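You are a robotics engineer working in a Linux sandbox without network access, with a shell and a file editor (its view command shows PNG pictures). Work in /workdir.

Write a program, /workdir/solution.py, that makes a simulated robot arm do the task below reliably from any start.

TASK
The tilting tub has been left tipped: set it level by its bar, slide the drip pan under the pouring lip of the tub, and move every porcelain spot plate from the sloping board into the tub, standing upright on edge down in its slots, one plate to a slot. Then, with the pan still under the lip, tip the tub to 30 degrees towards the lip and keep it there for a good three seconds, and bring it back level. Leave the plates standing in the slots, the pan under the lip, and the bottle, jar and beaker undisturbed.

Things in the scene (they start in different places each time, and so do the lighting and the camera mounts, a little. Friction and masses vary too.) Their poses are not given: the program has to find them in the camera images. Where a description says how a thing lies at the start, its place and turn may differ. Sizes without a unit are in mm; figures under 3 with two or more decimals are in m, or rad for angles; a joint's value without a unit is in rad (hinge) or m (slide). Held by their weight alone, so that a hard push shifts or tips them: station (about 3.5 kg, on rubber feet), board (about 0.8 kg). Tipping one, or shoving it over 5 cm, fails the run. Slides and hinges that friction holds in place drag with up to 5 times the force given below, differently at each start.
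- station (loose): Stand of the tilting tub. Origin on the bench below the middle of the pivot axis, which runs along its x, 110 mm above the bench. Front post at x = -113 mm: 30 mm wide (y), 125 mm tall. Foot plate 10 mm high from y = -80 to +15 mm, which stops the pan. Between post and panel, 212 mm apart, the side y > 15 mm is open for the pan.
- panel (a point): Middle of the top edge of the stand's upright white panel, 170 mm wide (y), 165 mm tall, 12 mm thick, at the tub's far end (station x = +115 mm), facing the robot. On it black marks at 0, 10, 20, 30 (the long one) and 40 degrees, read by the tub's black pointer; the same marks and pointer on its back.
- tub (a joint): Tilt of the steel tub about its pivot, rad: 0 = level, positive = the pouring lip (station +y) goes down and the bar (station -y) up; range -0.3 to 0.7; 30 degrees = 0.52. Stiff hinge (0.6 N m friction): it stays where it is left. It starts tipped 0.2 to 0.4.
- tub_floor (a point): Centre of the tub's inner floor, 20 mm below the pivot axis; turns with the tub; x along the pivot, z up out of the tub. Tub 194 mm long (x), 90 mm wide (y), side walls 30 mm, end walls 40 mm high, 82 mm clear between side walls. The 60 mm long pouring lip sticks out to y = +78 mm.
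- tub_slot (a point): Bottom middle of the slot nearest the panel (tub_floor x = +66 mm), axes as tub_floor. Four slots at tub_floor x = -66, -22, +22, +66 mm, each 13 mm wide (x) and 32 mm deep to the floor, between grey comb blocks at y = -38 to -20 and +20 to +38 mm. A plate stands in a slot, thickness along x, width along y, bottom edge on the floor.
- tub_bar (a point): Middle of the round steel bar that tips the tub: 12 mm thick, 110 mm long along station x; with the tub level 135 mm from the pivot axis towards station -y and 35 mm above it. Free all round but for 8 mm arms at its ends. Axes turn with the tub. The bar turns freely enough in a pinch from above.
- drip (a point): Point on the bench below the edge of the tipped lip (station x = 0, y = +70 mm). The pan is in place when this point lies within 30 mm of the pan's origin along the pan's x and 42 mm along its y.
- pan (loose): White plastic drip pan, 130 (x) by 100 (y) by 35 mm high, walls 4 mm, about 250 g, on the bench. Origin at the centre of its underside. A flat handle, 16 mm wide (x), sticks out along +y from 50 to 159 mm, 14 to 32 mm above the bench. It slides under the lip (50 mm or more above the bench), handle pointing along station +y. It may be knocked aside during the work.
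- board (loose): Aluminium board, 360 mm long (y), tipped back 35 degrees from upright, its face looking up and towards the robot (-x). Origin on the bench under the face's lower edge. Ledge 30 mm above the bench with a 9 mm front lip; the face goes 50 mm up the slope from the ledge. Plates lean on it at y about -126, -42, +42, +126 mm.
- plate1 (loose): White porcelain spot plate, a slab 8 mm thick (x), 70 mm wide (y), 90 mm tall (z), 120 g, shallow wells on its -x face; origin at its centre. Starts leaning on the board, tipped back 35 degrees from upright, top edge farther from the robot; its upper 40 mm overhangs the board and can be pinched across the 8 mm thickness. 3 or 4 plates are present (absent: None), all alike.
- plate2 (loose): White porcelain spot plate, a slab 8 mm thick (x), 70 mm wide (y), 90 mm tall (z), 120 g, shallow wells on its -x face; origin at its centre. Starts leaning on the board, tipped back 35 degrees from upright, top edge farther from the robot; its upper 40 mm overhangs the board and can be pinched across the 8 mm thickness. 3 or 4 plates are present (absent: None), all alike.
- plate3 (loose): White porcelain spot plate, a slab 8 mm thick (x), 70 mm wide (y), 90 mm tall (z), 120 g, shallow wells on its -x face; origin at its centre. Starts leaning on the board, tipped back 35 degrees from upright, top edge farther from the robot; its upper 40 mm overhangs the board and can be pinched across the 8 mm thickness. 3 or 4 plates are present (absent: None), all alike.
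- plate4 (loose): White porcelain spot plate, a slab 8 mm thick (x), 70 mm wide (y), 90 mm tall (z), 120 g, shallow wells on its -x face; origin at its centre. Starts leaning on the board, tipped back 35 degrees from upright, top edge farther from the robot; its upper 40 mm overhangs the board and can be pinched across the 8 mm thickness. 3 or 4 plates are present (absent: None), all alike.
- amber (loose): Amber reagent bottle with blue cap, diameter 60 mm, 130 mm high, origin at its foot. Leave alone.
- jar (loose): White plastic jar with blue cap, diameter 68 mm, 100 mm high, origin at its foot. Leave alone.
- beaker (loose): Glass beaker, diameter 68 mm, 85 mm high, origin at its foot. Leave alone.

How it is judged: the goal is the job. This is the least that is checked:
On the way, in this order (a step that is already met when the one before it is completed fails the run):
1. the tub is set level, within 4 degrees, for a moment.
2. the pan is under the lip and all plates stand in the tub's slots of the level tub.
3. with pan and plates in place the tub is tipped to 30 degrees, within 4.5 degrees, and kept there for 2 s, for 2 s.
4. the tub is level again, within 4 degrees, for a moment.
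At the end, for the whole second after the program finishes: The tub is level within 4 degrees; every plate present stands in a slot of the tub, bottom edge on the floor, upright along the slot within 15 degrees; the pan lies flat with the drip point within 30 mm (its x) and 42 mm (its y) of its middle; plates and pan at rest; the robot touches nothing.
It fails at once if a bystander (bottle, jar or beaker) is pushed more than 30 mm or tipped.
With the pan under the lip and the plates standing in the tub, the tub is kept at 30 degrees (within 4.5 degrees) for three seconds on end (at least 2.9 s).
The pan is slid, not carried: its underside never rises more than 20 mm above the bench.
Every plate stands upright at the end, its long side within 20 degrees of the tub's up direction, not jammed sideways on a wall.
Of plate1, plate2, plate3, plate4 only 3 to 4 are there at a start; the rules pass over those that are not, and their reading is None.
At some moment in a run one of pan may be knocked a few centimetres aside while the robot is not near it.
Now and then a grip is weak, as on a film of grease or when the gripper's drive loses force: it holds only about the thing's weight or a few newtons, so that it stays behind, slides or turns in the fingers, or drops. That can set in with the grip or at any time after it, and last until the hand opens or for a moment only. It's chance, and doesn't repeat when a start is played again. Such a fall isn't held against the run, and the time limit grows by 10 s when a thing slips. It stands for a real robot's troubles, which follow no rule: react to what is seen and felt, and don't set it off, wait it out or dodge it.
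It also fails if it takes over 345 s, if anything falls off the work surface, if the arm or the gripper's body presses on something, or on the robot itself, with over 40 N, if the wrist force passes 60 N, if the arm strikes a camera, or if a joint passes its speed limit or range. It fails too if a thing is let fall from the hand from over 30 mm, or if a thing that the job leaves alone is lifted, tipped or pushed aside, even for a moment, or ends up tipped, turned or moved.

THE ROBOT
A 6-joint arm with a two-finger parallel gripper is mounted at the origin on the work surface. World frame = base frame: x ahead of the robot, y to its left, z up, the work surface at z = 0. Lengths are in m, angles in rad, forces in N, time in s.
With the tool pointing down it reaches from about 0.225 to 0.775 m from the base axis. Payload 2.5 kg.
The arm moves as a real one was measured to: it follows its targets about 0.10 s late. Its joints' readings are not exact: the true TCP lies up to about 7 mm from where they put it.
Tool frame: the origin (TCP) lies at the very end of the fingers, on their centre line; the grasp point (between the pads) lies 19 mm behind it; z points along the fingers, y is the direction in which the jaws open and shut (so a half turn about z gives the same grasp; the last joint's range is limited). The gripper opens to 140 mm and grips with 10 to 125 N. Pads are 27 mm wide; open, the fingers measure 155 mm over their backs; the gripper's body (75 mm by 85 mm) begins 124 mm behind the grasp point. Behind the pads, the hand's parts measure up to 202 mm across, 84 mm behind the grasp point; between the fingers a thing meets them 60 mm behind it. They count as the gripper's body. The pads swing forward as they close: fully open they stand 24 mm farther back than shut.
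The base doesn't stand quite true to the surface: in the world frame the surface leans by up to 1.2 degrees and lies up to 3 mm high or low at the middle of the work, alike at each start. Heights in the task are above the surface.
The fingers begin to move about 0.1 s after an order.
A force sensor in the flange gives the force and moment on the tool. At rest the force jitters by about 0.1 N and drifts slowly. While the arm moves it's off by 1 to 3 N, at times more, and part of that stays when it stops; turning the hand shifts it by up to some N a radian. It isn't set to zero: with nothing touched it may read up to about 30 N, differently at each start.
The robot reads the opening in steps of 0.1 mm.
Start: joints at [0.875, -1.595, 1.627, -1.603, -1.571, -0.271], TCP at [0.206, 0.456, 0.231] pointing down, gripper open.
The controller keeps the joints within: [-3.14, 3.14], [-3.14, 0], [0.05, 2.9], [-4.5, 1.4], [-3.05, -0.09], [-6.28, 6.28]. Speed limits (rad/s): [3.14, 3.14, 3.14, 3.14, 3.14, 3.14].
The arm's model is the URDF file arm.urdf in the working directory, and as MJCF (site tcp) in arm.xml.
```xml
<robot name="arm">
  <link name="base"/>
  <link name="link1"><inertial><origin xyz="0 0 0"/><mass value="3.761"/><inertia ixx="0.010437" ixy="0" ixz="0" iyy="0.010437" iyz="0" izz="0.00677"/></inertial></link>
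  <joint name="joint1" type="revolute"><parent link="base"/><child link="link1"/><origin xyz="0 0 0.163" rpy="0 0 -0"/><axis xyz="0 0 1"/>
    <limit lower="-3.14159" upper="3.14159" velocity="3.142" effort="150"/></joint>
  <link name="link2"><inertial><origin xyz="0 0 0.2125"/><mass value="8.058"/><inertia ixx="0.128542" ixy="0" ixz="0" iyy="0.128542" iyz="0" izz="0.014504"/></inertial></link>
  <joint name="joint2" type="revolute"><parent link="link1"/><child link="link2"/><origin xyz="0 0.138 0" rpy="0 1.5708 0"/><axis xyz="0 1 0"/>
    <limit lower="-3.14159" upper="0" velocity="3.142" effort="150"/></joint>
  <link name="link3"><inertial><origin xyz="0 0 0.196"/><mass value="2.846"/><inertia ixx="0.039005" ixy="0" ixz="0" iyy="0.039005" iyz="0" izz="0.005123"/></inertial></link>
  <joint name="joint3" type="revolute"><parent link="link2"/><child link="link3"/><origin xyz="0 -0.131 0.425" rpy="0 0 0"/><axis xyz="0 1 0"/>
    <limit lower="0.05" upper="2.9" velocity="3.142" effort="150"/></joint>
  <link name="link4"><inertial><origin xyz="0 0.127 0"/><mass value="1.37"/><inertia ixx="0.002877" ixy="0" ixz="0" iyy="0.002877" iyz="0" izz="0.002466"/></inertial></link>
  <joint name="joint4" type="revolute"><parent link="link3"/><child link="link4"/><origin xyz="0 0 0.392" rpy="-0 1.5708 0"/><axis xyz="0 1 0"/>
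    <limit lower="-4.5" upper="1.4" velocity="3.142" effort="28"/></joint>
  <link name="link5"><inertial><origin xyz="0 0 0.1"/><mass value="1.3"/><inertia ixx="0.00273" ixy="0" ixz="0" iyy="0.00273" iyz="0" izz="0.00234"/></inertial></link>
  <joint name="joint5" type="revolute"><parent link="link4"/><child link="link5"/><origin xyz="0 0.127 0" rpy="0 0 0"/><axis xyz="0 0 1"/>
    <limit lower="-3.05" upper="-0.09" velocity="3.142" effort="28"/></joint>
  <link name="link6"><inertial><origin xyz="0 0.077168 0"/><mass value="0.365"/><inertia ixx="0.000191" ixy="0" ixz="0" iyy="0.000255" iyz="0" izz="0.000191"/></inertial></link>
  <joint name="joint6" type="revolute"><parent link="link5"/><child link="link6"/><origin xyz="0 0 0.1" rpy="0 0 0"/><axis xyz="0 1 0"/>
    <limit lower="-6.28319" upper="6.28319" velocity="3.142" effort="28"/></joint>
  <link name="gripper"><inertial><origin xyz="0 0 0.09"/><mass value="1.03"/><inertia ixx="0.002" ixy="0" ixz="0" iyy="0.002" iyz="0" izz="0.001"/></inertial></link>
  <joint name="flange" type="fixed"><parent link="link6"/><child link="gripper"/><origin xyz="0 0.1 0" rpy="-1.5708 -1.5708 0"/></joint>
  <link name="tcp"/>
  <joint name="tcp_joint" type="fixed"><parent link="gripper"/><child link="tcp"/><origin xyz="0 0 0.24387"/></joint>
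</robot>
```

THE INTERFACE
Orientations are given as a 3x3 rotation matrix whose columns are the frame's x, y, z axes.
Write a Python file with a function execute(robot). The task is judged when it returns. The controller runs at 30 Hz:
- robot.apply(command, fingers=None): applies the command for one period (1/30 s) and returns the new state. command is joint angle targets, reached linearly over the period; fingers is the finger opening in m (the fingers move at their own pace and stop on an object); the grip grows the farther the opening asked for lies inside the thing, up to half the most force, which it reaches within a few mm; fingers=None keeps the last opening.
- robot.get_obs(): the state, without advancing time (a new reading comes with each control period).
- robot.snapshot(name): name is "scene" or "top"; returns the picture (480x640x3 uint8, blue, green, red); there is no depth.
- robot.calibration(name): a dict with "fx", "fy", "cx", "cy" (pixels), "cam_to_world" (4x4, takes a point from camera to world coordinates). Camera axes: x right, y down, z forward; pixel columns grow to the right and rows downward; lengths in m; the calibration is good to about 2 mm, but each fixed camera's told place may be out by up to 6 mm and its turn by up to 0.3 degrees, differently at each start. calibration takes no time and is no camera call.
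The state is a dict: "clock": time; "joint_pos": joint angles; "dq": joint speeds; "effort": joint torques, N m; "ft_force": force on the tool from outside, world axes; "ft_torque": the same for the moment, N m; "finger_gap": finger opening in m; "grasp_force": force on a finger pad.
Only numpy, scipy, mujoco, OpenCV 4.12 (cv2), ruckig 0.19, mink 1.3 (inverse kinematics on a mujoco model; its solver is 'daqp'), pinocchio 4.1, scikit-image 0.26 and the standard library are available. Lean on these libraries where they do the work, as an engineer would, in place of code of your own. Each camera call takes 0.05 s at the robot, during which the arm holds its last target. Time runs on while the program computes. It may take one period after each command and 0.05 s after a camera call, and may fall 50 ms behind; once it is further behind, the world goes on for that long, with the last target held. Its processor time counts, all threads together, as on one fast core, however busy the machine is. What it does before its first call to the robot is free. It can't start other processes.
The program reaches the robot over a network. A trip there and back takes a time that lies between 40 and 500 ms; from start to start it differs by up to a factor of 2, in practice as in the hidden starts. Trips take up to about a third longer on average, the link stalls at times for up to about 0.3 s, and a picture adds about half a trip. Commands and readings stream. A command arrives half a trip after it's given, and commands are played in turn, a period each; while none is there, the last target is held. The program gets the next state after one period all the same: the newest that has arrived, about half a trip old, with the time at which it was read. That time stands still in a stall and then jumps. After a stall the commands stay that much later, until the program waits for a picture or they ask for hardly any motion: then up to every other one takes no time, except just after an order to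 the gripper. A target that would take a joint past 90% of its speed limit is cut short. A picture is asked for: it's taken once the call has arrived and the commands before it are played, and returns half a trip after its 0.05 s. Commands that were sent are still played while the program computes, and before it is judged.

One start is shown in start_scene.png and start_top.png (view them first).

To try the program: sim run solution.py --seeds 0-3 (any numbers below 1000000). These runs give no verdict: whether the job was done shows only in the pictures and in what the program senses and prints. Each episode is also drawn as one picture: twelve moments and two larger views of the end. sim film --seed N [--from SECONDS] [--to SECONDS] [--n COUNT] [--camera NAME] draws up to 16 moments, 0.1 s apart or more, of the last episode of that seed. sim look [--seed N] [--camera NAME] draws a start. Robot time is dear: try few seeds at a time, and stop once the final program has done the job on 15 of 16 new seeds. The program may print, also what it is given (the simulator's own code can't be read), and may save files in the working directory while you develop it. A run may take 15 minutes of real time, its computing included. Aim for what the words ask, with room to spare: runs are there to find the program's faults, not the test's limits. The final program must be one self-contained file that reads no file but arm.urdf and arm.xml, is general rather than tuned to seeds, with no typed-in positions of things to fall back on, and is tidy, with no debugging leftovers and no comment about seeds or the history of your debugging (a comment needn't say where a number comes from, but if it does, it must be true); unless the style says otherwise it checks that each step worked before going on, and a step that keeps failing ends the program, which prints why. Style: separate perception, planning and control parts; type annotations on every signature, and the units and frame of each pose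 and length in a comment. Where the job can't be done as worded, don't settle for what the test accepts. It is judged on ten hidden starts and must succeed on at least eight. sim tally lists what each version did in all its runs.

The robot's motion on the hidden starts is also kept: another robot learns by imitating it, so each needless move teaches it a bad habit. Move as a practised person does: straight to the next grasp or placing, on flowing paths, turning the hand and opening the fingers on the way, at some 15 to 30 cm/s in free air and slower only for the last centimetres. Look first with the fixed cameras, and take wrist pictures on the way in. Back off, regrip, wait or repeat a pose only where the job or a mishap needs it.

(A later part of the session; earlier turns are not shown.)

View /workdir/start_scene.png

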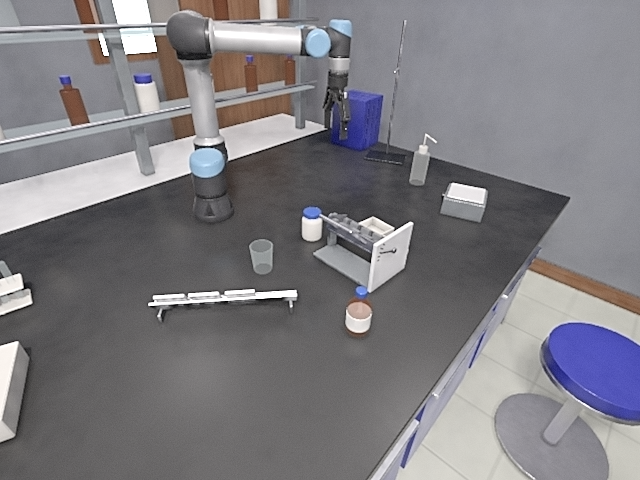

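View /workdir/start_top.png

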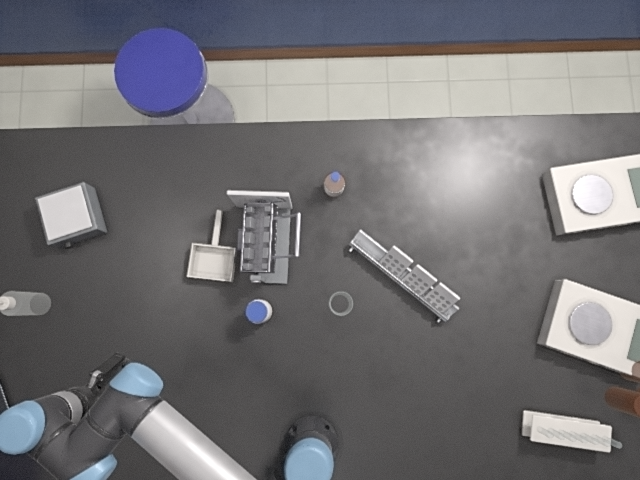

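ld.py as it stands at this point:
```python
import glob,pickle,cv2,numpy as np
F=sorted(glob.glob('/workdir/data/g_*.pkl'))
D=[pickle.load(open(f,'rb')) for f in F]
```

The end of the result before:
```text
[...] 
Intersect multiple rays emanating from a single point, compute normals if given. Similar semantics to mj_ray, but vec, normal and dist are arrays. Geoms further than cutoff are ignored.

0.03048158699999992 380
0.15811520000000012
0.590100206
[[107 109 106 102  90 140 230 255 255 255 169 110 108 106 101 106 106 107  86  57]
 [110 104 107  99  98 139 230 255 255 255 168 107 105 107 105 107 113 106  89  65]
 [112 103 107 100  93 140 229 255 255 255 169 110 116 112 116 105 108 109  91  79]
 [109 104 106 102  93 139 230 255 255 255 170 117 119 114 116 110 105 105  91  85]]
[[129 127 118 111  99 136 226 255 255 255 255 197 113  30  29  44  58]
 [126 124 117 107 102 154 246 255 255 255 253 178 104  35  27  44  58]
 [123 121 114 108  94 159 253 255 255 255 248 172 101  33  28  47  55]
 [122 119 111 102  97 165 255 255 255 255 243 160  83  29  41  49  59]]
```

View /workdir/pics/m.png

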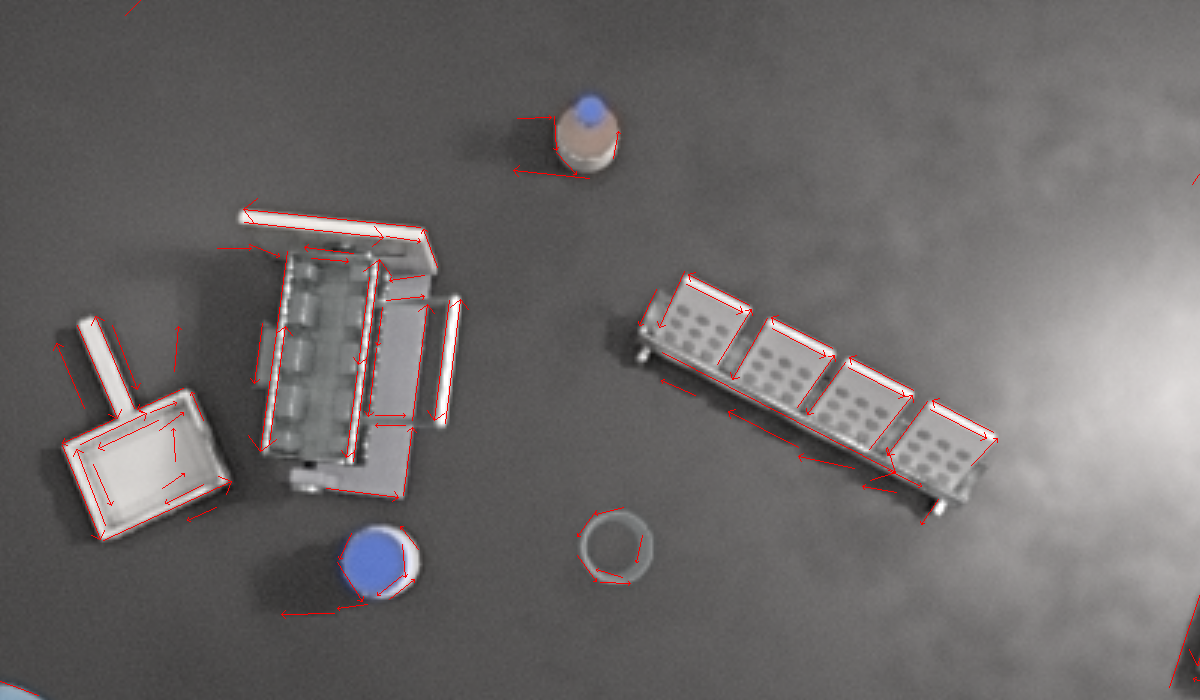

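```bash
cd /workdir; mkdir -p src; cat > src/a_head.py <<'E'
"""Level the tilting tub, slide the drip pan under its lip, stand the spot plates in its slots and tip it.

Perception fits box models to the edges in both cameras and keeps one Gaussian belief over the
things' poses, the bench, the cameras' mounting errors and the arm's joint offsets.  Planning turns
that belief into hand poses and paths, control plays them and watches the wrist force, and the job
strings the steps together and checks each of them.

Lengths are in m, angles in rad, forces in N and times in s unless a comment says otherwise.
A pose is a 4x4 matrix that takes points from a thing's frame to the world frame (the arm's base).
"""
from __future__ import annotations

import copy
import itertools
from dataclasses import dataclass
from typing import Any, Callable, Iterable, Iterator, Sequence

import cv2
import mink
import mujoco
import numpy as np
from scipy.ndimage import map_coordinates
from scipy.spatial.transform import Rotation

cv2.setNumThreads(1)

Array = np.ndarray
MM = 1e-3
DEG = np.pi / 180

# ----------------------------------------------------------------------------------------------
# Geometry
# ----------------------------------------------------------------------------------------------

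PLATES = ("plate0", "plate1", "plate2", "plate3")
# Boxes as (x0, x1, y0, y1, z0, z1) in mm in the thing's own frame, and whether the box is white.
# The tub's frame lies on its pivot axis and turns with it.
SHAPES: dict[str, list[tuple[tuple[float, ...], bool]]] = {
    "station": [((109, 121, -85, 85, 0, 165), True), ((-123, 109, -80, 15, 0, 10), False),
                ((-123, -103, -15, 15, 10, 125), False)],
    "tub": [((-97, 97, -45, 45, -24, 10), False), ((-30, 30, 45, 78, 6, 12), False),
            ((-55, 55, -140, -130, 30, 40), False)],
    "pan": [((-65, 65, -50, 50, 0, 35), True), ((-8, 8, 50, 159, 14, 32), True)],
    "board": [((-22, -14, -180, 180, 26, 46), False)],
    **{name: [((-4, 4, -35, 35, -45, 45), True)] for name in PLATES},
}
REACH = (0.225, 0.775)                    # m from the base axis
PIVOT_HEIGHT = 0.110                      # m, station frame
BAR = np.array([0.0, -0.135, 0.035])      # m, tub frame
LEAN = 35 * DEG                           # of the board's face from upright
PLATE_HALF = np.array([0.004, 0.035, 0.045])  # m, plate frame


def pose(shift: Sequence[float] = (0, 0, 0), turn: Sequence[float] = (0, 0, 0)) -> Array:
    """Pose from a shift (m) and a rotation vector (rad), both in the parent frame."""
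    out = np.eye(4)
    out[:3, :3] = cv2.Rodrigues(np.array(turn, float))[0]
    out[:3, 3] = shift
    return out


def twist(frame: Array) -> Array:
    """The inverse of pose(): shift (m) and rotation vector (rad) as six numbers."""
    return np.r_[frame[:3, 3], Rotation.from_matrix(frame[:3, :3]).as_rotvec()]


def carry(frame: Array, points: Array) -> Array:
    """Points (m) given in a frame, expressed in that frame's parent."""
    return np.asarray(points) @ frame[:3, :3].T + frame[:3, 3]


def between(first: Array, second: Array) -> Array:
    """The second pose in the frame of the first."""
    return np.linalg.inv(first) @ second


def heading(frame: Array) -> float:
    """Turn (rad) of a frame about its parent's z axis, told by its y axis."""
    return float(np.arctan2(-frame[0, 1], frame[1, 1]))


# A plate leaning on the board, in a bench-level frame below the middle of its top edge.
LEANING = pose((0, 0, 0.106), (0, LEAN, 0)) @ pose((0, 0, -PLATE_HALF[2]))


E
cat > src/b_perc.py <<'E'
# ----------------------------------------------------------------------------------------------
# Perception
# ----------------------------------------------------------------------------------------------

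class Scene:
    """MuJoCo model of the arm and the things, for kinematics, sight lines and clearances."""

    # Capsules round the links: body, two ends (m, link frame) and radius (m).
    LINKS = (("link1", (0, 0, -0.16, 0, 0, 0.03), 0.075), ("link2", (0, -0.1, 0, 0, 0.03, 0), 0.07),
             ("link2", (0, 0, 0, 0, 0, 0.425), 0.06), ("link3", (0, 0.01, 0, 0, 0.15, 0), 0.068),
             ("link3", (0, 0, 0, 0, 0, 0.392), 0.05), ("link4", (0, -0.02, 0, 0, 0.12, 0), 0.05),
             ("link5", (0, 0, -0.02, 0, 0, 0.11), 0.05), ("link6", (0, -0.02, 0, 0, 0.1, 0), 0.05))

    def __init__(self) -> None:
        spec = mujoco.MjSpec.from_file("arm.xml")
        box, capsule = mujoco.mjtGeom.mjGEOM_BOX, mujoco.mjtGeom.mjGEOM_CAPSULE
        for link, ends, radius in self.LINKS:
            spec.body(link).add_geom(type=capsule, fromto=ends, size=(radius, 0, 0))
        hand = spec.body("gripper")
        hand.add_geom(name="palm", type=box, pos=(0, 0, 0.05), size=(0.04, 0.045, 0.051))
        for side in "ab":
            hand.add_geom(name=f"knuckle_{side}", type=box, pos=(0, 0.01, 0.125), size=(0.02, 0.03, 0.045))
            hand.add_geom(name=f"finger_{side}", type=box, pos=(0, 0.01, 0.207), size=(0.0145, 0.008, 0.037))
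        for name, boxes in SHAPES.items():
            body = spec.worldbody.add_body(name=name, mocap=True)
            for index, (limits, _) in enumerate(boxes):
                limits = np.reshape(limits, (3, 2)) * MM
                body.add_geom(name=f"{name}_{index}", type=box, pos=limits.mean(1), size=np.ptp(limits, axis=1) / 2)
        spec.compiler.discardvisual = False
        for geom in spec.geoms:
            geom.contype = geom.conaffinity = 0
        self.model = spec.compile()
        self.data = mujoco.MjData(self.model)
        self.white = np.zeros(self.model.ngeom + 1, bool)  # the spare last entry stands for "no hit"
        for name, boxes in SHAPES.items():
            for index, (_, white) in enumerate(boxes):
                self.white[self.model.geom(f"{name}_{index}").id] = white
        self.on_arm = np.r_[self.model.body_mocapid[self.model.geom_bodyid] < 0, False]

    def tcp(self, joints: Array) -> Array:
        """World pose of the TCP at the given joint angles (rad)."""
        self.data.qpos[:] = joints
        mujoco.mj_kinematics(self.model, self.data)
        out = np.eye(4)
        out[:3, :3], out[:3, 3] = self.data.site_xmat[0].reshape(3, 3), self.data.site_xpos[0]
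        return out

    def arrange(self, frames: dict[str, Array], joints: Array, gap: float) -> None:
        """Put the things at their world poses (others out of sight) and the arm at its joints and gap (m)."""
        for name in SHAPES:
            frame, index = frames.get(name, pose((0, 0, -9))), self.model.body(name).mocapid[0]
            self.data.mocap_pos[index] = frame[:3, 3]
            mujoco.mju_mat2Quat(self.data.mocap_quat[index], frame[:3, :3].ravel())
        for side, sign in zip("ab", (1, -1)):
            self.model.geom(f"finger_{side}").pos[1] = sign * (gap / 2 + 0.008)
            self.model.geom(f"knuckle_{side}").pos[1] = sign * (gap / 4 + 0.036)
        self.tcp(joints)

    def cast(self, origin: Array, rays: Array) -> tuple[Array, Array]:
        """Geom (-1: none) and distance (m) that each unit ray from a world point meets first."""
        geoms, depths = np.empty(len(rays), np.int32), np.empty(len(rays))
        mujoco.mj_multiRay(self.model, self.data, origin, rays.ravel(), None, True, -1,
                           geoms, depths, None, len(rays), 5.0)
        return geoms, np.where(geoms < 0, np.inf, depths)


@dataclass
class View:
    """One picture, with the camera's told calibration and the arm's state when it was taken."""
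    camera: str
    image: Array       # blue, green, red
    focal: Array       # px
    centre: Array      # px
    told: Array        # world pose of the camera
    joints: Array      # rad, as read
    gap: float         # m

    def __post_init__(self) -> None:
        self.grey = self.image.mean(2, dtype=np.float32)
        self.slope = [cv2.Scharr(self.grey, cv2.CV_32F, *axis, scale=1 / 32) for axis in ((1, 0), (0, 1))]

    def shade(self, pixels: Array) -> Array:
        """Grey level at pixel positions."""
        return sample(self.grey, pixels)

    def rise(self, pixels: Array, normals: Array) -> Array:
        """Gain in grey level per px along image directions."""
        return sample(self.slope[0], pixels) * normals[..., 0] + sample(self.slope[1], pixels) * normals[..., 1]


def sample(image: Array, pixels: Array) -> Array:
    """Bilinear reading of an image at (column, row) positions."""
    return map_coordinates(image, np.moveaxis(pixels, -1, 0)[::-1], order=1, mode="nearest")


@dataclass
class Outline:
    """Points on the visible silhouette of one thing in one view."""
    name: str
    view: View
    points: Array      # m, the thing's frame
    normals: Array     # unit image directions, pointing into the thing
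    white: Array       # the point lies on a white part
    edges: Array       # number of the box edge that the point lies on


@dataclass(frozen=True)
class Mount:
    """A thing's pose is parent @ before @ pose(its six unknowns) @ after."""
    parent: str
    before: Array
    after: Array


class World:
    """Gaussian belief over all unknowns, kept by an iterated extended Kalman filter."""

    def __init__(self, scene: Scene) -> None:
        self.scene = scene
        self.index: dict[str, Array] = {}
        self.mounts: dict[str, Mount] = {}
        self.mean, self.cov = np.zeros(0), np.zeros((0, 0))
        for camera in ("top", "scene"):  # shift (m), turn (rad), and how far white edges bloom (px)
            self.start(camera, [3 * MM] * 3 + [0.15 * DEG] * 3 + [0.2])
        self.start("joints", [0.2 * DEG] * 6)
        middle = pose((np.mean(REACH), 0, 0))
        self.place("bench", "world", middle, (0, 0, 2 * MM, 0.6 * DEG, 0.6 * DEG, 0), np.linalg.inv(middle))

    def branch(self) -> World:
        """An independent copy, to try a hypothesis on."""
        other = copy.copy(self)
        other.index, other.mounts = dict(self.index), dict(self.mounts)
        other.mean, other.cov = self.mean.copy(), self.cov.copy()
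        return other

    def adopt(self, other: World) -> None:
        self.__dict__.update(other.__dict__)

    def __getitem__(self, name: str) -> Array:
        return self.mean[self.index[name]]

    def start(self, name: str, sigma: Sequence[float]) -> None:
        """Begin a block of unknowns afresh, at zero and independent of the rest."""
        if name not in self.index:
            self.index[name] = len(self.mean) + np.arange(len(sigma))
            self.mean, self.cov = np.pad(self.mean, (0, len(sigma))), np.pad(self.cov, (0, len(sigma)))
        own = self.index[name]
        self.mean[own] = self.cov[own] = self.cov[:, own] = 0
        self.loosen(name, sigma)

    def loosen(self, name: str, sigma: Sequence[float]) -> None:
        """Allow for a block having changed by about sigma (m, rad)."""
        own = self.index[name]
        self.cov[own, own] += np.square(sigma)

    def place(self, name: str, parent: str, before: Array, sigma: Sequence[float], after: Array = np.eye(4)) -> None:
        """Suppose a thing at a pose in its parent's frame, give or take sigma (m, rad)."""
        self.mounts[name] = Mount(parent, before, after)
        self.start(name, sigma)

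    def frame(self, name: str, joints: Array | None = None) -> Array:
        """World pose of a thing; the hand, and what it holds, need the joint readings (rad)."""
        if name == "world":
            return np.eye(4)
        if name == "hand":
            return self.scene.tcp(joints + self["joints"])
        mount, own = self.mounts[name], self[name]
        return self.frame(mount.parent, joints) @ mount.before @ pose(own[:3], own[3:]) @ mount.after

    def chain(self, name: str) -> list[str]:
        """The blocks of unknowns on which a thing's pose depends."""
        if name in ("world", "hand"):
            return ["joints"] if name == "hand" else []
        return [name] + self.chain(self.mounts[name].parent)

    @property
    def tilt(self) -> float:
        """The tub's tilt (rad), positive with the lip down."""
        return -float(self["tub"][3])

    def set_tilt(self, tilt: float, sigma: float) -> None:
        self.place("tub", "station", pose((0, 0, PIVOT_HEIGHT)), (0, 0, 0, sigma, 0, 0))
        self.mean[self.index["tub"][3]] = -tilt

    def linearise(self, function: Callable[[], Array], blocks: Iterable[str]) -> tuple[Array, Array]:
        """Value of a function of the mean, and its Jacobian over the whole state."""
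        value, step = function(), 1e-5
        jacobian = np.zeros((len(value), len(self.mean)))
        for i in np.concatenate([self.index[block] for block in set(blocks)]):
            if self.cov[i, i] > 0:
                self.mean[i] += step
                jacobian[:, i] = (function() - value) / step
                self.mean[i] -= step
        return value, jacobian

    def observe(self, residual: Callable[[], Array], sigma: Sequence[float], blocks: Iterable[str]) -> bool:
        """Learn that a residual is zero, give or take sigma, unless that is beyond belief."""
        value, jacobian = self.linearise(residual, blocks)
        spread = jacobian @ self.cov @ jacobian.T + np.diag(np.square(sigma))
        if value @ np.linalg.solve(spread, value) > 16:
            return False
        gain = np.linalg.solve(spread, jacobian @ self.cov).T
        self.mean -= gain @ value
        self.cov -= gain @ spread @ gain.T
        return True

    def remount(self, name: str, parent: str, joints: Array, after: Array = np.eye(4)) -> None:
        """Hand a thing over to another parent frame, keeping its pose and its correlations."""
        def relative() -> Array:
            return between(self.frame(parent, joints), self.frame(name, joints)) @ np.linalg.inv(after)
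        before = relative()
        _, rows = self.linearise(lambda: twist(between(before, relative())), self.chain(name) + self.chain(parent))
        change = np.eye(len(self.mean))
        change[self.index[name]] = rows
        self.cov = change @ self.cov @ change.T
        self.mean[self.index[name]] = 0
        self.mounts[name] = Mount(parent, before, after)

    def camera(self, view: View) -> Array:
        """World pose of a view's camera."""
        error = self[view.camera]
        return view.told @ pose(error[:3], error[3:6])

    def project(self, view: View, points: Array) -> Array:
        """Pixel positions of world points (m)."""
        camera = self.camera(view)
        local = (points - camera[:3, 3]) @ camera[:3, :3]
        return local[..., :2] / local[..., 2:] * view.focal + view.centre

    def rays(self, view: View, pixels: Array) -> tuple[Array, Array]:
        """The camera's world position (m) and the unit world rays through pixels."""
        camera = self.camera(view)
        rays = np.c_[(pixels - view.centre) / view.focal, np.ones(len(pixels))] @ camera[:3, :3].T
        return camera[:3, 3].copy(), rays / np.linalg.norm(rays, axis=1, keepdims=True)

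    def lift(self, view: View, pixels: Array, height: float) -> Array:
        """Bench-frame points (m) seen at pixels, given their height (m) above the bench."""
        origin, rays = self.rays(view, pixels)
        to_bench = np.linalg.inv(self.frame("bench"))
        origin, rays = carry(to_bench, origin), rays @ to_bench[:3, :3].T
        return origin + rays * (height - origin[2]) / rays[:, 2:]

    def stage(self, joints: Array, gap: float) -> None:
        """Arrange the scene model as believed, with the arm at joint readings (rad) and a gap (m)."""
        frames = {name: self.frame(name, joints) for name in SHAPES if name in self.mounts}
        self.scene.arrange(frames, joints + self["joints"], gap)


def box_silhouette(limits: Array, eye: Array) -> Iterator[tuple[Array, Array]]:
    """Points along each silhouette edge of a box, and the edge's direction (all m, the box's frame)."""
    facing = np.c_[eye < limits[:, 0], eye > limits[:, 1]]
    for axis, first, second in itertools.product(range(3), (0, 1), (0, 1)):
        a, b = (axis + 1) % 3, (axis + 2) % 3
        if facing[a, first] != facing[b, second]:
            low, high = limits[axis, 0] + 3.5 * MM, limits[axis, 1] - 3.5 * MM
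            points = np.empty((max(1, int((high - low) / (4 * MM)) + 1), 3))
            points[:, axis] = np.linspace(low, high, len(points) + 2)[1:-1]
            points[:, a], points[:, b] = limits[a, first], limits[b, second]
            yield points, np.eye(3)[axis]


def outline(world: World, name: str, view: View) -> Outline:
    """The part of a thing's silhouette that should show in a view; the scene must be staged."""
    frame = world.frame(name, view.joints)
    eye = carry(np.linalg.inv(frame), world.camera(view)[:3, 3])
    rows = []
    for index, (limits, _) in enumerate(SHAPES[name]):
        limits, geom = np.reshape(limits, (3, 2)) * MM, world.scene.model.geom(f"{name}_{index}").id
        for points, direction in box_silhouette(limits, eye):
            rows.append(np.c_[points, points + MM * direction, np.tile([*limits.mean(1), geom, len(rows)], (len(points), 1))])
    table = np.vstack(rows)
    points, geoms, edges = table[:, :3], table[:, 9].astype(int), table[:, 10].astype(int)
    pixels, ahead, middle = (world.project(view, carry(frame, table[:, i:i + 3])) for i in (0, 3, 6))
    normals = (ahead - pixels) @ np.array([[0, 1], [-1, 0]])
    length = np.linalg.norm(normals, axis=1, keepdims=True)
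    normals *= np.sign(np.sum(normals * (middle - pixels), axis=1, keepdims=True)) / length
    inside, _ = world.scene.cast(*world.rays(view, pixels + 0.7 * normals))
    outside, depth = world.scene.cast(*world.rays(view, pixels - 2.0 * normals))
    white = world.scene.white[geoms]
    behind = (depth > np.linalg.norm(points - eye, axis=1) + 5 * MM) & white & ~world.scene.white[outside]
    keep = (inside == geoms) & ((outside < 0) | behind) & ~world.scene.on_arm[outside] & (length[:, 0] > 0.1)
    return Outline(name, view, points[keep], normals[keep], white[keep], edges[keep])


def outline_pixels(world: World, line: Outline) -> Array:
    """Where an outline's edges should show (px)."""
    pixels = world.project(line.view, carry(world.frame(line.name, line.view.joints), line.points))
    return pixels - world[line.view.camera][6] * line.normals * line.white[:, None]


def edge_evidence(rise: Array, white: Array) -> Array:
    """Between -1 and 1: how much a rise in grey level looks like the edge of a white or a metal part."""
    rise = np.where(white, rise, 0.5 * np.abs(rise))
    return rise / (np.abs(rise) + 15)


def best_shift(world: World, lines: Sequence[Outline], reach: int) -> Array:
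    """Image shift (px), up to reach, that lays outlines of one view best on the picture's edges."""
    steps = np.arange(-reach, reach + 1.0)
    shifts = np.stack(np.meshgrid(steps, steps), -1).reshape(-1, 1, 2)
    score = -0.02 * np.sum(shifts[:, 0] ** 2, axis=1)
    for line in lines:
        rise = line.view.rise(outline_pixels(world, line) + shifts, line.normals)
        score += edge_evidence(rise, line.white).sum(1)
    return shifts[score.argmax(), 0]


def match(line: Outline, pixels: Array, reach: float) -> tuple[Array, Array]:
    """The strongest edge within reach (px) across each outline point, and whether there is one."""
    offsets = np.arange(-reach - 1.5, reach + 1.51, 0.5)
    rise = line.view.rise(pixels[:, None] + offsets[:, None] * line.normals[:, None], line.normals[:, None])
    strength = np.where(line.white[:, None], np.maximum(rise, 0), np.abs(rise))
    peak = 3 + strength[:, 3:-3].argmax(1)
    window = np.take_along_axis(strength, peak[:, None] + np.arange(-3, 4), 1)
    top = window[:, 3]
    weights = np.maximum(window - 0.4 * top[:, None], 0) + 1e-9
    offset = offsets[peak] + weights @ np.arange(-1.5, 1.6, 0.5) / weights.sum(1)
    return pixels + offset[:, None] * line.normals, (top > 7) & (top >= window.max(1))


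def fit(world: World, names: Sequence[str], views: Sequence[View], reach: int) -> tuple[float, int]:
    """Update the belief from the outlines of things expected within reach (px) of their places.

    Returns the share of the white outline that then lies on edges, and its number of points.
    """
    prior, cov = world.mean.copy(), world.cov
    for stage, band in enumerate((2.0, 1.5, 1.0)):
        if stage < 2:
            lines = []
            for view in views:
                world.stage(view.joints, view.gap)
                lines += [line for name in names if len((line := outline(world, name, view)).points)]
            if not lines:
                return 0.0, 0
        shifts = {view.camera: best_shift(world, [line for line in lines if line.view is view], 0 if stage else reach)
                  for view in views}
        rows = []
        for line in lines:
            found, valid = match(line, outline_pixels(world, line) + shifts[line.view.camera], band)
            miss, jacobian = world.linearise(lambda: np.sum((outline_pixels(world, line) - found) * line.normals, 1),
                                             world.chain(line.name) + [line.view.camera])
            # Points on one edge share most of their error, so a long edge counts little more than a short one.
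            shared = np.bincount(line.edges)[line.edges] * np.where(line.white, 0.12, 0.35) ** 2
            rows.append((miss, jacobian, valid / (0.25 ** 2 + shared), line.white))
        miss, jacobian, weight, white = (np.concatenate(column) for column in zip(*rows))
        base, left = miss - jacobian @ (world.mean - prior), np.zeros(len(miss))
        for _ in range(4):
            weighted = jacobian.T * (weight / (1 + (left / (0.3 * band)) ** 2))
            posterior = np.linalg.solve(np.eye(len(prior)) + cov @ weighted @ jacobian, cov)
            step = -posterior @ weighted @ base
            left = base + jacobian @ step
        world.mean = prior + step * (np.diag(cov) > 0)
    world.cov = (posterior + posterior.T) / 2 * np.outer(np.diag(cov) > 0, np.diag(cov) > 0)
    agrees = (weight > 0) & (np.abs(left) < 0.6)
    return float(agrees[white].sum() / max(white.sum(), 1)), int(white.sum())


def propose(world: World, view: View, height: float, corners: Sequence[tuple[float, float]],
            count: int, closed: bool = True) -> list[Array]:
    """Bench-frame poses at which a white polygon (mm, anticlockwise) at a height (m) best fits the line segments."""
    corners = np.array(corners) * MM
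    sides = list(zip(corners, np.roll(corners, -1, 0)))[:None if closed else -1]
    points = [np.linspace(a, b, int(np.linalg.norm(b - a) / (8 * MM)) + 3)[1:-1] for a, b in sides]
    inward = np.vstack([np.tile((b - a) @ [[0, 1], [-1, 0]] / np.linalg.norm(b - a), (len(p), 1))
                        for (a, b), p in zip(sides, points)])
    points = np.vstack(points)
    segments = cv2.createLineSegmentDetector().detect(view.grey.astype(np.uint8))[0]
    guesses = []
    for start, end in world.lift(view, segments.reshape(-1, 2), height)[:, :2].reshape(-1, 2, 2):
        length = np.linalg.norm(end - start)
        if length < 0.03 or start[0] < 0 or not REACH[0] < np.linalg.norm(start) < REACH[1] + 0.05:
            continue
        for a, b in sides:
            spare = np.linalg.norm(b - a) - length
            if -0.012 < spare < 0.1:
                yaw = np.arctan2(*(end - start)[::-1]) - np.arctan2(*(b - a)[::-1])
                origin = start - carry(pose(turn=(0, 0, yaw)), np.r_[a, 0])[:2]
                guesses += [(*(origin - (end - start) / length * slide), yaw)
                            for slide in np.arange(min(spare, 0) - 3 * MM, max(spare, 0) + 4 * MM, 3 * MM)]
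    if not guesses:
        return []
    guesses = np.array(guesses)
    turn = np.exp(1j * guesses[:, 2:])
    seen = []
    for flat in (points, points + MM * inward):
        flat = turn * (flat @ [1, 1j]) + guesses[:, :2] @ [[1], [1j]]
        seen.append(world.project(view, carry(world.frame("bench"), np.stack([flat.real, flat.imag, np.full(flat.shape, height)], -1))))
    normals = (seen[1] - seen[0]) / np.linalg.norm(seen[1] - seen[0], axis=-1, keepdims=True)
    score = edge_evidence(view.rise(seen[0], normals), True).mean(1)
    best = []
    while len(best) < count and score.max() > 0.25:
        x, y, yaw = guesses[score.argmax()]
        best.append(pose((x, y, 0), (0, 0, yaw)))
        score[(np.hypot(*(guesses[:, :2] - (x, y)).T) < 0.02) & (np.cos(guesses[:, 2] - yaw) > 0.9)] = 0
    return best


E
cat > t1.py <<'E'
import sys,time; 
exec(open('src/a_head.py').read()+open('src/b_perc.py').read())
from ld import D
np.set_printoptions(precision=2,suppress=True,linewidth=200)
def views(d): return [View(n,d[n],np.array([d[n+'_cal']['fx'],d[n+'_cal']['fy']]),np.array([d[n+'_cal']['cx'],d[n+'_cal']['cy']]),d[n+'_cal']['cam_to_world'],d['obs']['joint_pos'],0.14) for n in('top','scene')]
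def draw(w,v,names,box,s=5):
    x,y,W,H=box; o=cv2.resize(v.image[y:y+H,x:x+W],None,fx=s,fy=s,interpolation=cv2.INTER_CUBIC)
    w.stage(v.joints,v.gap)
    for n in names:
        l=outline(w,n,v)
        for p,wh in zip(outline_pixels(w,l),l.white): cv2.circle(o,tuple(np.rint((p-(x,y)+.5)*s-.5).astype(int)),1,(0,0,255) if wh else (0,255,0),-1)
    return o
S=Scene()
PL=(8*MM,8*MM,0,0,0,4*DEG)
if __name__=="__main__":
  for i,d in enumerate(D):
    t=time.process_time()
    w=World(S); V=views(d)
    r=[]
    for g in propose(w,V[0],0.165,[(109,-85),(121,-85),(121,85),(109,85)],4):
        b=w.branch(); b.place('station','bench',g,PL); r.append((fit(b,['station'],V,6),b,g))
    print(i,[(round(x[0][0],2),x[0][1]) for x in r],time.process_time()-t)
    w=max(r,key=lambda x:x[0][0])[1]; w.set_tilt(0.3,0.06)
    g=propose(w,V[0],0.033,[(-65,-50),(65,-50),(65,50),(8,50),(8,159),(-8,159),(-8,50),(-65,50)],1)[0]
    w.place('pan','bench',g,PL); print(' pan',fit(w,['pan'],V[:1],3))
    G=propose(w,V[0],0.104,[(-50,-35),(3,-35),(3,35),(-50,35)],12,False)
    r=[]
    for g in G:
        b=w.branch(); b.place('plate0','bench',g,PL,LEANING); r.append((fit(b,['plate0'],V,4),twist(g)[[0,1,5]]))
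    print('  ',[(round(x[0][0],2),x[0][1],x[1]) for x in r],time.process_time()-t)
    if i==2: cv2.imwrite('pics/m.png',np.hstack([draw(w,V[0],['station','tub','pan'],(160,180,170,140)),draw(w,V[1],['station','tub','pan'],(280,170,150,140))]))
E
export OMP_NUM_THREADS=1 OPENBLAS_NUM_THREADS=1; python t1.py
```

View /workdir/pics/m.png

```text
0 [(0.83, 252), (0.73, 256), (0.37, 201), (0.31, 252)] 0.42323480800000013
 pan (0.558282208588957, 163)
   [(0.66, 125, array([ 0.57, -0.21, -0.62])), (0.75, 110, array([ 0.53, -0.28, -0.62])), (0.5, 150, array([ 0.62, -0.14, -0.62])), (0.7, 138, array([ 0.48, -0.35, -0.6 ])), (0.27, 152, array([ 0.58, -0.15, -2.2 ])), (0.23, 152, array([ 0.61, -0.1 ,  1.01])), (0.25, 152, array([ 0.52, -0.23,  0.92])), (0.29, 152, array([ 0.48, -0.3 ,  0.84])), (0.45, 150, array([ 0.53, -0.19,  2.57])), (0.33, 150, array([ 0.57, -0.11,  2.58])), (0.24, 152, array([ 0.48, -0.28, -2.3 ])), (0.27, 110, array([ 0.06, -0.56,  1.39]))] 2.7670748720000002
1 [(0.62, 252), (0.52, 255), (0.28, 252), (0.46, 201)] 0.32033724600000024
 pan (0.70625, 160)
   [(0.75, 144, array([ 0.45, -0.3 , -0.8 ])), (0.73, 110, array([ 0.5 , -0.24, -0.73])), (0.73, 110, array([ 0.56, -0.18, -0.71])), (0.27, 152, array([ 0.5 , -0.2 ,  0.87])), (0.31, 152, array([ 0.45, -0.26,  0.77])), (0.25, 152, array([ 0.51, -0.18, -2.35])), (0.71, 152, array([ 0.4 , -0.36, -0.73])), (0.27, 152, array([ 0.4 , -0.32,  0.7 ])), (0.17, 30, array([0.48, 0.17, 3.04])), (0.23, 110, array([ 0.04, -0.59,  1.4 ])), (0.36, 152, array([ 0.41, -0.3 , -2.45])), (0.28, 152, array([ 0.46, -0.24, -2.39]))] 1.498615601
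2 [(0.79, 228), (0.88, 227), (0.42, 225), (0.33, 252)] 0.3210726450000001
 pan (0.7875, 160)
   [(0.76, 115, array([ 0.55, -0.21, -0.59])), (0.27, 152, array([ 0.54, -0.16,  0.98])), (0.71, 111, array([ 0.5 , -0.27, -0.61])), (0.3, 152, array([ 0.5 , -0.21, -2.26])), (0.32, 152, array([ 0.49, -0.23,  0.9 ])), (0.35, 66, array([0.43, 0.37, 1.57])), (0.31, 150, array([ 0.49, -0.17,  2.55])), (0.58, 48, array([0.49, 0.13, 1.59])), (0.27, 113, array([ 0.06, -0.57,  1.4 ])), (0.33, 152, array([ 0.46, -0.28, -2.33])), (0.0, 49, array([0.08, 0.45, 0.93])), (0.22, 152, array([ 0.4 , -0.37,  0.78]))] 1.6722328170000003
3 [(0.31, 228), (0.24, 228), (0.81, 238), (0.73, 243)] 0.3153579020000006
 pan (0.8245614035087719, 171)
   [(0.63, 152, array([ 0.55, -0.13, -0.38])), (0.62, 142, array([ 0.51, -0.21, -0.46])), (0.28, 152, array([ 0.43, -0.31,  1.  ])), (0.25, 152, array([ 0.5 , -0.16,  1.11])), (0.53, 128, array([ 0.44, -0.35, -0.57])), (0.31, 152, array([ 0.47, -0.22, -2.14])), (0.28, 152, array([ 0.53, -0.09,  1.19])), (0.17, 152, array([ 0.51, -0.14, -2.07])), (0.38, 150, array([ 0.49, -0.1 ,  2.65])), (0.19, 110, array([ 0.04, -0.59,  1.39])), (0.41, 76, array([0.44, 0.4 , 1.59])), (0.32, 133, array([ 0.48,  0.03, -1.7 ]))] 2.1567878250000003
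4 [(0.62, 242), (0.66, 240), (0.43, 200), (0.4, 252)] 0.3094929190000002
 pan (0.91875, 160)
   [(0.8, 142, array([ 0.52, -0.3 , -0.81])), (0.86, 116, array([ 0.58, -0.24, -0.81])), (0.29, 152, array([ 0.46, -0.31,  0.67])), (0.88, 152, array([ 0.46, -0.35, -0.81])), (0.26, 152, array([ 0.53, -0.23, -2.43])), (0.25, 152, array([ 0.58, -0.19,  0.79])), (0.27, 152, array([ 0.52, -0.25,  0.74])), (0.25, 152, array([ 0.47, -0.29, -2.49])), (0.2, 96, array([0.51, 0.07, 3.08])), (0.22, 110, array([ 0.05, -0.59,  1.42])), (0.35, 17, array([0.64, 0.18, 1.45])), (0.32, 152, array([ 0.41, -0.35, -2.57]))] 1.5537959500000014
5 [(0.62, 242), (0.57, 244), (0.43, 225), (0.39, 252)] 0.40089167000000003
 pan (0.8304093567251462, 171)
   [(0.79, 110, array([ 0.58, -0.23, -0.7 ])), (0.71, 112, array([ 0.64, -0.17, -0.68])), (0.81, 113, array([ 0.53, -0.29, -0.69])), (0.28, 152, array([ 0.53, -0.25,  0.83])), (0.25, 152, array([ 0.54, -0.24, -2.33])), (0.27, 152, array([ 0.59, -0.17, -2.27])), (0.22, 152, array([ 0.58, -0.19,  0.9 ])), (0.24, 152, array([ 0.48, -0.3 , -2.41])), (0.24, 152, array([ 0.63, -0.12,  0.97])), (0.22, 110, array([ 0.05, -0.59,  1.4 ])), (0.29, 110, array([ 0.05, -0.57,  1.4 ])), (0.33, 49, array([0.71, 0.05, 0.05]))] 2.479247679
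6 [(0.78, 227), (0.74, 228), (0.31, 228), (0.29, 228)] 0.33254355000000047
 pan (0.8187134502923976, 171)
   [(0.66, 147, array([ 0.56, -0.12, -0.6 ])), (0.73, 117, array([ 0.47, -0.25, -0.64])), (0.55, 142, array([ 0.42, -0.32, -0.73])), (0.33, 152, array([ 0.46, -0.2 ,  0.93])), (0.38, 76, array([0.53, 0.41, 1.5 ])), (0.3, 152, array([ 0.41, -0.28,  0.84])), (0.38, 60, array([ 0.53,  0.3 , -1.57])), (0.28, 152, array([ 0.55, -0.07,  1.07])), (0.25, 152, array([ 0.51, -0.12, -2.2 ])), (0.2, 110, array([ 0.05, -0.6 ,  1.38])), (0.3, 110, array([ 0.06, -0.58,  1.41])), (0.26, 152, array([ 0.42, -0.25, -2.34]))] 1.9223682370000006
7 [(0.72, 269), (0.76, 266), (0.74, 268), (0.68, 267)] 0.31070815100000004
 pan (0.6900584795321637, 171)
   [(0.66, 152, array([ 0.63, -0.18, -0.43])), (0.69, 145, array([ 0.59, -0.26, -0.43])), (0.22, 110, array([ 0.06, -0.57,  1.41])), (0.27, 152, array([ 0.58, -0.21,  1.1 ])), (0.16, 152, array([ 0.09, -0.61, -0.16])), (0.24, 110, array([ 0.05, -0.6 ,  1.4 ])), (0.39, 77, array([0.49, 0.36, 1.43])), (0.16, 94, array([0.52, 0.32, 3.  ])), (0.49, 65, array([ 0.48,  0.24, -1.71])), (0.16, 45, array([0.53, 0.21, 1.48])), (0.36, 138, array([ 0.49,  0.08, -1.65])), (0.0, 47, array([0.23, 0.52, 0.76]))] 1.7769843549999997
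8 [(0.77, 228), (0.84, 227), (0.35, 252), (0.45, 225)] 0.46366149900000053
 pan (1.0, 160)
   [(0.95, 111, array([ 0.61, -0.23, -0.72])), (0.87, 134, array([ 0.55, -0.29, -0.72])), (0.23, 152, array([ 0.55, -0.25,  0.82])), (0.17, 110, array([ 0.05, -0.6 ,  1.44])), (0.25, 152, array([ 0.56, -0.23, -2.35])), (0.83, 152, array([ 0.5 , -0.35, -0.73])), (0.25, 152, array([ 0.6 , -0.19,  0.92])), (0.31, 152, array([ 0.5 , -0.31,  0.74])), (0.29, 152, array([ 0.51, -0.29, -2.42])), (0.77, 152, array([ 0.44, -0.42, -0.73])), (0.53, 150, array([ 0.55, -0.19,  2.5 ])), (0.28, 46, array([0.69, 0.06, 0.13]))] 2.603809236
9 [(0.63, 242), (0.56, 244), (0.53, 201), (0.54, 252)] 0.3155591109999989
 pan (0.9941520467836257, 171)
   [(0.72, 145, array([ 0.5 , -0.26, -0.76])), (0.68, 117, array([ 0.56, -0.19, -0.76])), (0.81, 152, array([ 0.45, -0.31, -0.75])), (0.3, 152, array([ 0.45, -0.27,  0.71])), (0.25, 152, array([ 0.51, -0.19, -2.37])), (0.81, 152, array([ 0.39, -0.38, -0.76])), (0.25, 152, array([ 0.56, -0.15,  0.88])), (0.21, 152, array([ 0.5 , -0.21,  0.81])), (0.27, 152, array([ 0.39, -0.33,  0.67])), (0.26, 152, array([ 0.45, -0.26, -2.41])), (0.26, 95, array([ 0.52,  0.05, -3.01])), (0.37, 150, array([ 0.47, -0.22,  2.38]))] 1.8596203009999996
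10 [(0.7, 238), (0.64, 242), (0.35, 201), (0.3, 252)] 0.5240473329999986
 pan (0.7076023391812866, 171)
   [(0.83, 110, array([ 0.51, -0.25, -0.65])), (0.73, 113, array([ 0.56, -0.18, -0.55])), (0.74, 126, array([ 0.47, -0.31, -0.74])), (0.28, 152, array([ 0.55, -0.13,  1.02])), (0.3, 152, array([ 0.52, -0.19, -2.25])), (0.28, 152, array([ 0.51, -0.2 ,  0.92])), (0.24, 152, array([ 0.42, -0.34,  0.79])), (0.35, 152, array([ 0.47, -0.25, -2.29])), (0.32, 150, array([ 0.47, -0.22,  2.5 ])), (0.31, 150, array([ 0.52, -0.15,  2.59])), (0.7, 150, array([ 0.42, -0.38, -0.6 ])), (0.28, 152, array([ 0.46, -0.27,  0.83]))] 3.411181503999998
11 [(0.92, 227), (0.87, 228), (0.34, 227), (0.46, 224)] 0.6852134599999999
 pan (0.9883040935672515, 171)
   [(0.91, 110, array([ 0.58, -0.21, -0.66])), (0.68, 128, array([ 0.48, -0.35, -0.64])), (0.28, 152, array([ 0.57, -0.17,  0.98])), (0.28, 152, array([ 0.53, -0.22, -2.26])), (0.32, 152, array([ 0.48, -0.3 ,  0.83])), (0.19, 110, array([ 0.04, -0.6 ,  1.41])), (0.73, 152, array([ 0.43, -0.41, -0.65])), (0.22, 152, array([ 0.43, -0.37,  0.77])), (0.51, 150, array([ 0.53, -0.17,  2.54])), (0.29, 152, array([ 0.43, -0.35, -2.4 ])), (0.21, 110, array([ 0.05, -0.58,  1.38])), (0.47, 36, array([ 0.62, -0.  , -0.04]))] 4.213532098000002
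12 [(0.75, 253), (0.83, 248), (0.83, 249), (0.75, 252)] 0.633852221999998
 pan (0.9532163742690059, 171)
   [(0.71, 110, array([ 0.58, -0.26, -0.48])), (0.62, 137, array([ 0.62, -0.19, -0.47])), (0.74, 110, array([ 0.54, -0.34, -0.49])), (0.2, 152, array([ 0.56, -0.22,  1.05])), (0.23, 110, array([ 0.06, -0.57,  1.36])), (0.21, 110, array([ 0.05, -0.59,  1.33])), (0.32, 73, array([0.44, 0.41, 2.01])), (0.3, 152, array([ 0.53, -0.3 ,  0.94])), (0.14, 152, array([ 0.57, -0.2 , -2.14])), (0.85, 111, array([ 0.5 , -0.41, -0.49])), (0.22, 152, array([ 0.08, -0.61, -0.21])), (0.16, 152, array([ 0.53, -0.28, -2.2 ]))] 3.8713979730000005
13 [(0.59, 244), (0.64, 240), (0.6, 244), (0.55, 237)] 0.6199487219999966
 pan (0.6783625730994152, 171)
   [(0.69, 152, array([ 0.51, -0.16, -0.39])), (0.64, 149, array([ 0.47, -0.23, -0.49])), (0.65, 152, array([ 0.54, -0.08, -0.4 ])), (0.39, 152, array([ 0.49, -0.12,  1.15])), (0.38, 152, array([ 0.46, -0.19,  1.08])), (0.24, 152, array([ 0.43, -0.27,  1.01])), (0.32, 152, array([ 0.5, -0.1, -2. ])), (0.34, 150, array([ 0.42, -0.21,  2.66])), (0.43, 152, array([ 0.46, -0.17, -2.07])), (0.38, 152, array([ 0.52, -0.04,  1.22])), (0.29, 150, array([ 0.45, -0.13,  2.73])), (0.67, 140, array([ 0.44, -0.31, -0.4 ]))] 3.0627389659999977
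14 [(0.92, 241), (0.84, 245), (0.87, 234), (0.84, 244)] 0.3209425459999977
 pan (0.74375, 160)
   [(0.67, 137, array([ 0.48, -0.33, -0.61])), (0.63, 112, array([ 0.53, -0.26, -0.61])), (0.19, 110, array([ 0.05, -0.59,  1.34])), (0.25, 110, array([ 0.06, -0.57,  1.42])), (0.64, 121, array([ 0.58, -0.19, -0.61])), (0.47, 136, array([ 0.46,  0.07, -1.46])), (0.43, 51, array([ 0.42,  0.24, -1.49])), (0.36, 112, array([ 0.43,  0.1 , -3.05])), (0.36, 152, array([ 0.44, -0.33, -2.19])), (0.2, 152, array([ 0.09, -0.61, -0.16])), (0.4, 77, array([0.44, 0.34, 1.63])), (0.18, 152, array([ 0.3 ,  0.15, -2.49]))] 1.4959076099999962
15 [(0.9, 246), (0.86, 248), (0.38, 228), (0.29, 228)] 0.3092145049999999
 pan (0.8940397350993378, 151)
   [(0.29, 68, array([ 0.41,  0.31, -3.09])), (0.75, 112, array([ 0.53, -0.29, -0.62])), (0.75, 114, array([ 0.58, -0.23, -0.63])), (0.18, 110, array([ 0.06, -0.57,  1.42])), (0.43, 137, array([ 0.46,  0.1 , -1.71])), (0.18, 110, array([ 0.05, -0.6 ,  1.34])), (0.67, 138, array([ 0.49, -0.36, -0.63])), (0.2, 152, array([ 0.09, -0.61, -0.16])), (0.31, 62, array([0.51, 0.31, 0.01])), (0.15, 125, array([0.51, 0.09, 3.05])), (0.37, 76, array([0.48, 0.34, 1.58])), (0.19, 150, array([ 0.01, -0.62,  2.91]))] 1.9742927050000034
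16 [(0.75, 234), (0.84, 231), (0.75, 234), (0.84, 231)] 0.3150046970000062
 pan (0.847953216374269, 171)
   [(0.7, 143, array([ 0.54, -0.21, -0.85])), (0.28, 152, array([ 0.49, -0.21, -2.46])), (0.72, 152, array([ 0.47, -0.27, -0.86])), (0.26, 152, array([ 0.01, -0.8 , -1.71])), (0.28, 152, array([ 0.48, -0.22,  0.72])), (0.29, 152, array([ 0.54, -0.16,  0.79])), (0.34, 152, array([ 0.43, -0.26, -2.53])), (0.27, 152, array([ 0.42, -0.27,  0.62])), (0.53, 152, array([ 0.41, -0.32, -0.95])), (0.41, 133, array([ 0.46,  0.02, -1.61])), (0.33, 152, array([ 0.37, -0.26,  2.19])), (0.39, 150, array([ 0.5 , -0.16,  2.26]))] 1.4832161799999994
17 [(0.66, 227), (0.55, 228), (0.29, 228), (0.31, 227)] 0.3213913810000051
 pan (0.775, 160)
   [(0.72, 110, array([ 0.58, -0.23, -0.69])), (0.63, 145, array([ 0.48, -0.35, -0.7 ])), (0.22, 152, array([ 0.58, -0.18,  0.89])), (0.22, 152, array([ 0.48, -0.31,  0.75])), (0.19, 110, array([ 0.04, -0.59,  1.42])), (0.23, 152, array([ 0.42, -0.37,  0.68])), (0.72, 152, array([ 0.42, -0.42, -0.69])), (0.22, 129, array([ 0.45,  0.  , -1.6 ])), (0.41, 152, array([ 0.38, -0.42, -2.54])), (0.3, 110, array([ 0.06, -0.56,  1.41])), (0.18, 152, array([ 0.08, -0.6 , -0.16])), (0.0, 72, array([0.21, 0.53, 0.88]))] 2.220740976000002
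18 [(0.88, 253), (0.82, 256), (0.35, 228), (0.29, 228)] 0.309513036999995
 pan (0.65625, 160)
   [(0.63, 152, array([ 0.58, -0.13, -0.58])), (0.61, 127, array([ 0.49, -0.26, -0.62])), (0.56, 147, array([ 0.44, -0.34, -0.66])), (0.34, 152, array([ 0.53, -0.13, -2.15])), (0.31, 152, array([ 0.48, -0.22,  0.95])), (0.27, 152, array([ 0.57, -0.08,  1.07])), (0.45, 76, array([0.46, 0.36, 1.4 ])), (0.52, 65, array([ 0.44,  0.25, -1.74])), (0.22, 152, array([ 0.43, -0.29,  0.91])), (0.22, 110, array([ 0.05, -0.59,  1.44])), (0.33, 150, array([ 0.54, -0.1 ,  2.56])), (0.2, 152, array([ 0.44, -0.27, -2.25]))] 1.5175509569999974
19 [(0.77, 228), (0.85, 227), (0.28, 200), (0.37, 252)] 0.3052768200000031
 pan (0.9064327485380117, 171)
   [(0.24, 152, array([ 0.51, -0.23,  0.74])), (0.64, 152, array([ 0.5 , -0.28, -0.86])), (0.73, 141, array([ 0.57, -0.22, -0.87])), (0.28, 152, array([ 0.45, -0.29,  0.63])), (0.23, 110, array([ 0.06, -0.59,  1.37])), (0.22, 152, array([ 0.52, -0.22, -2.49])), (0.24, 152, array([ 0.57, -0.18,  0.78])), (0.22, 110, array([ 0.06, -0.57,  1.39])), (0.2, 40, array([0.47, 0.15, 1.46])), (0.38, 77, array([0.49, 0.37, 1.61])), (0.17, 150, array([ 0.02, -0.62,  2.94])), (0.24, 152, array([ 0.09, -0.6 , -0.18]))] 1.7584769880000053
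```

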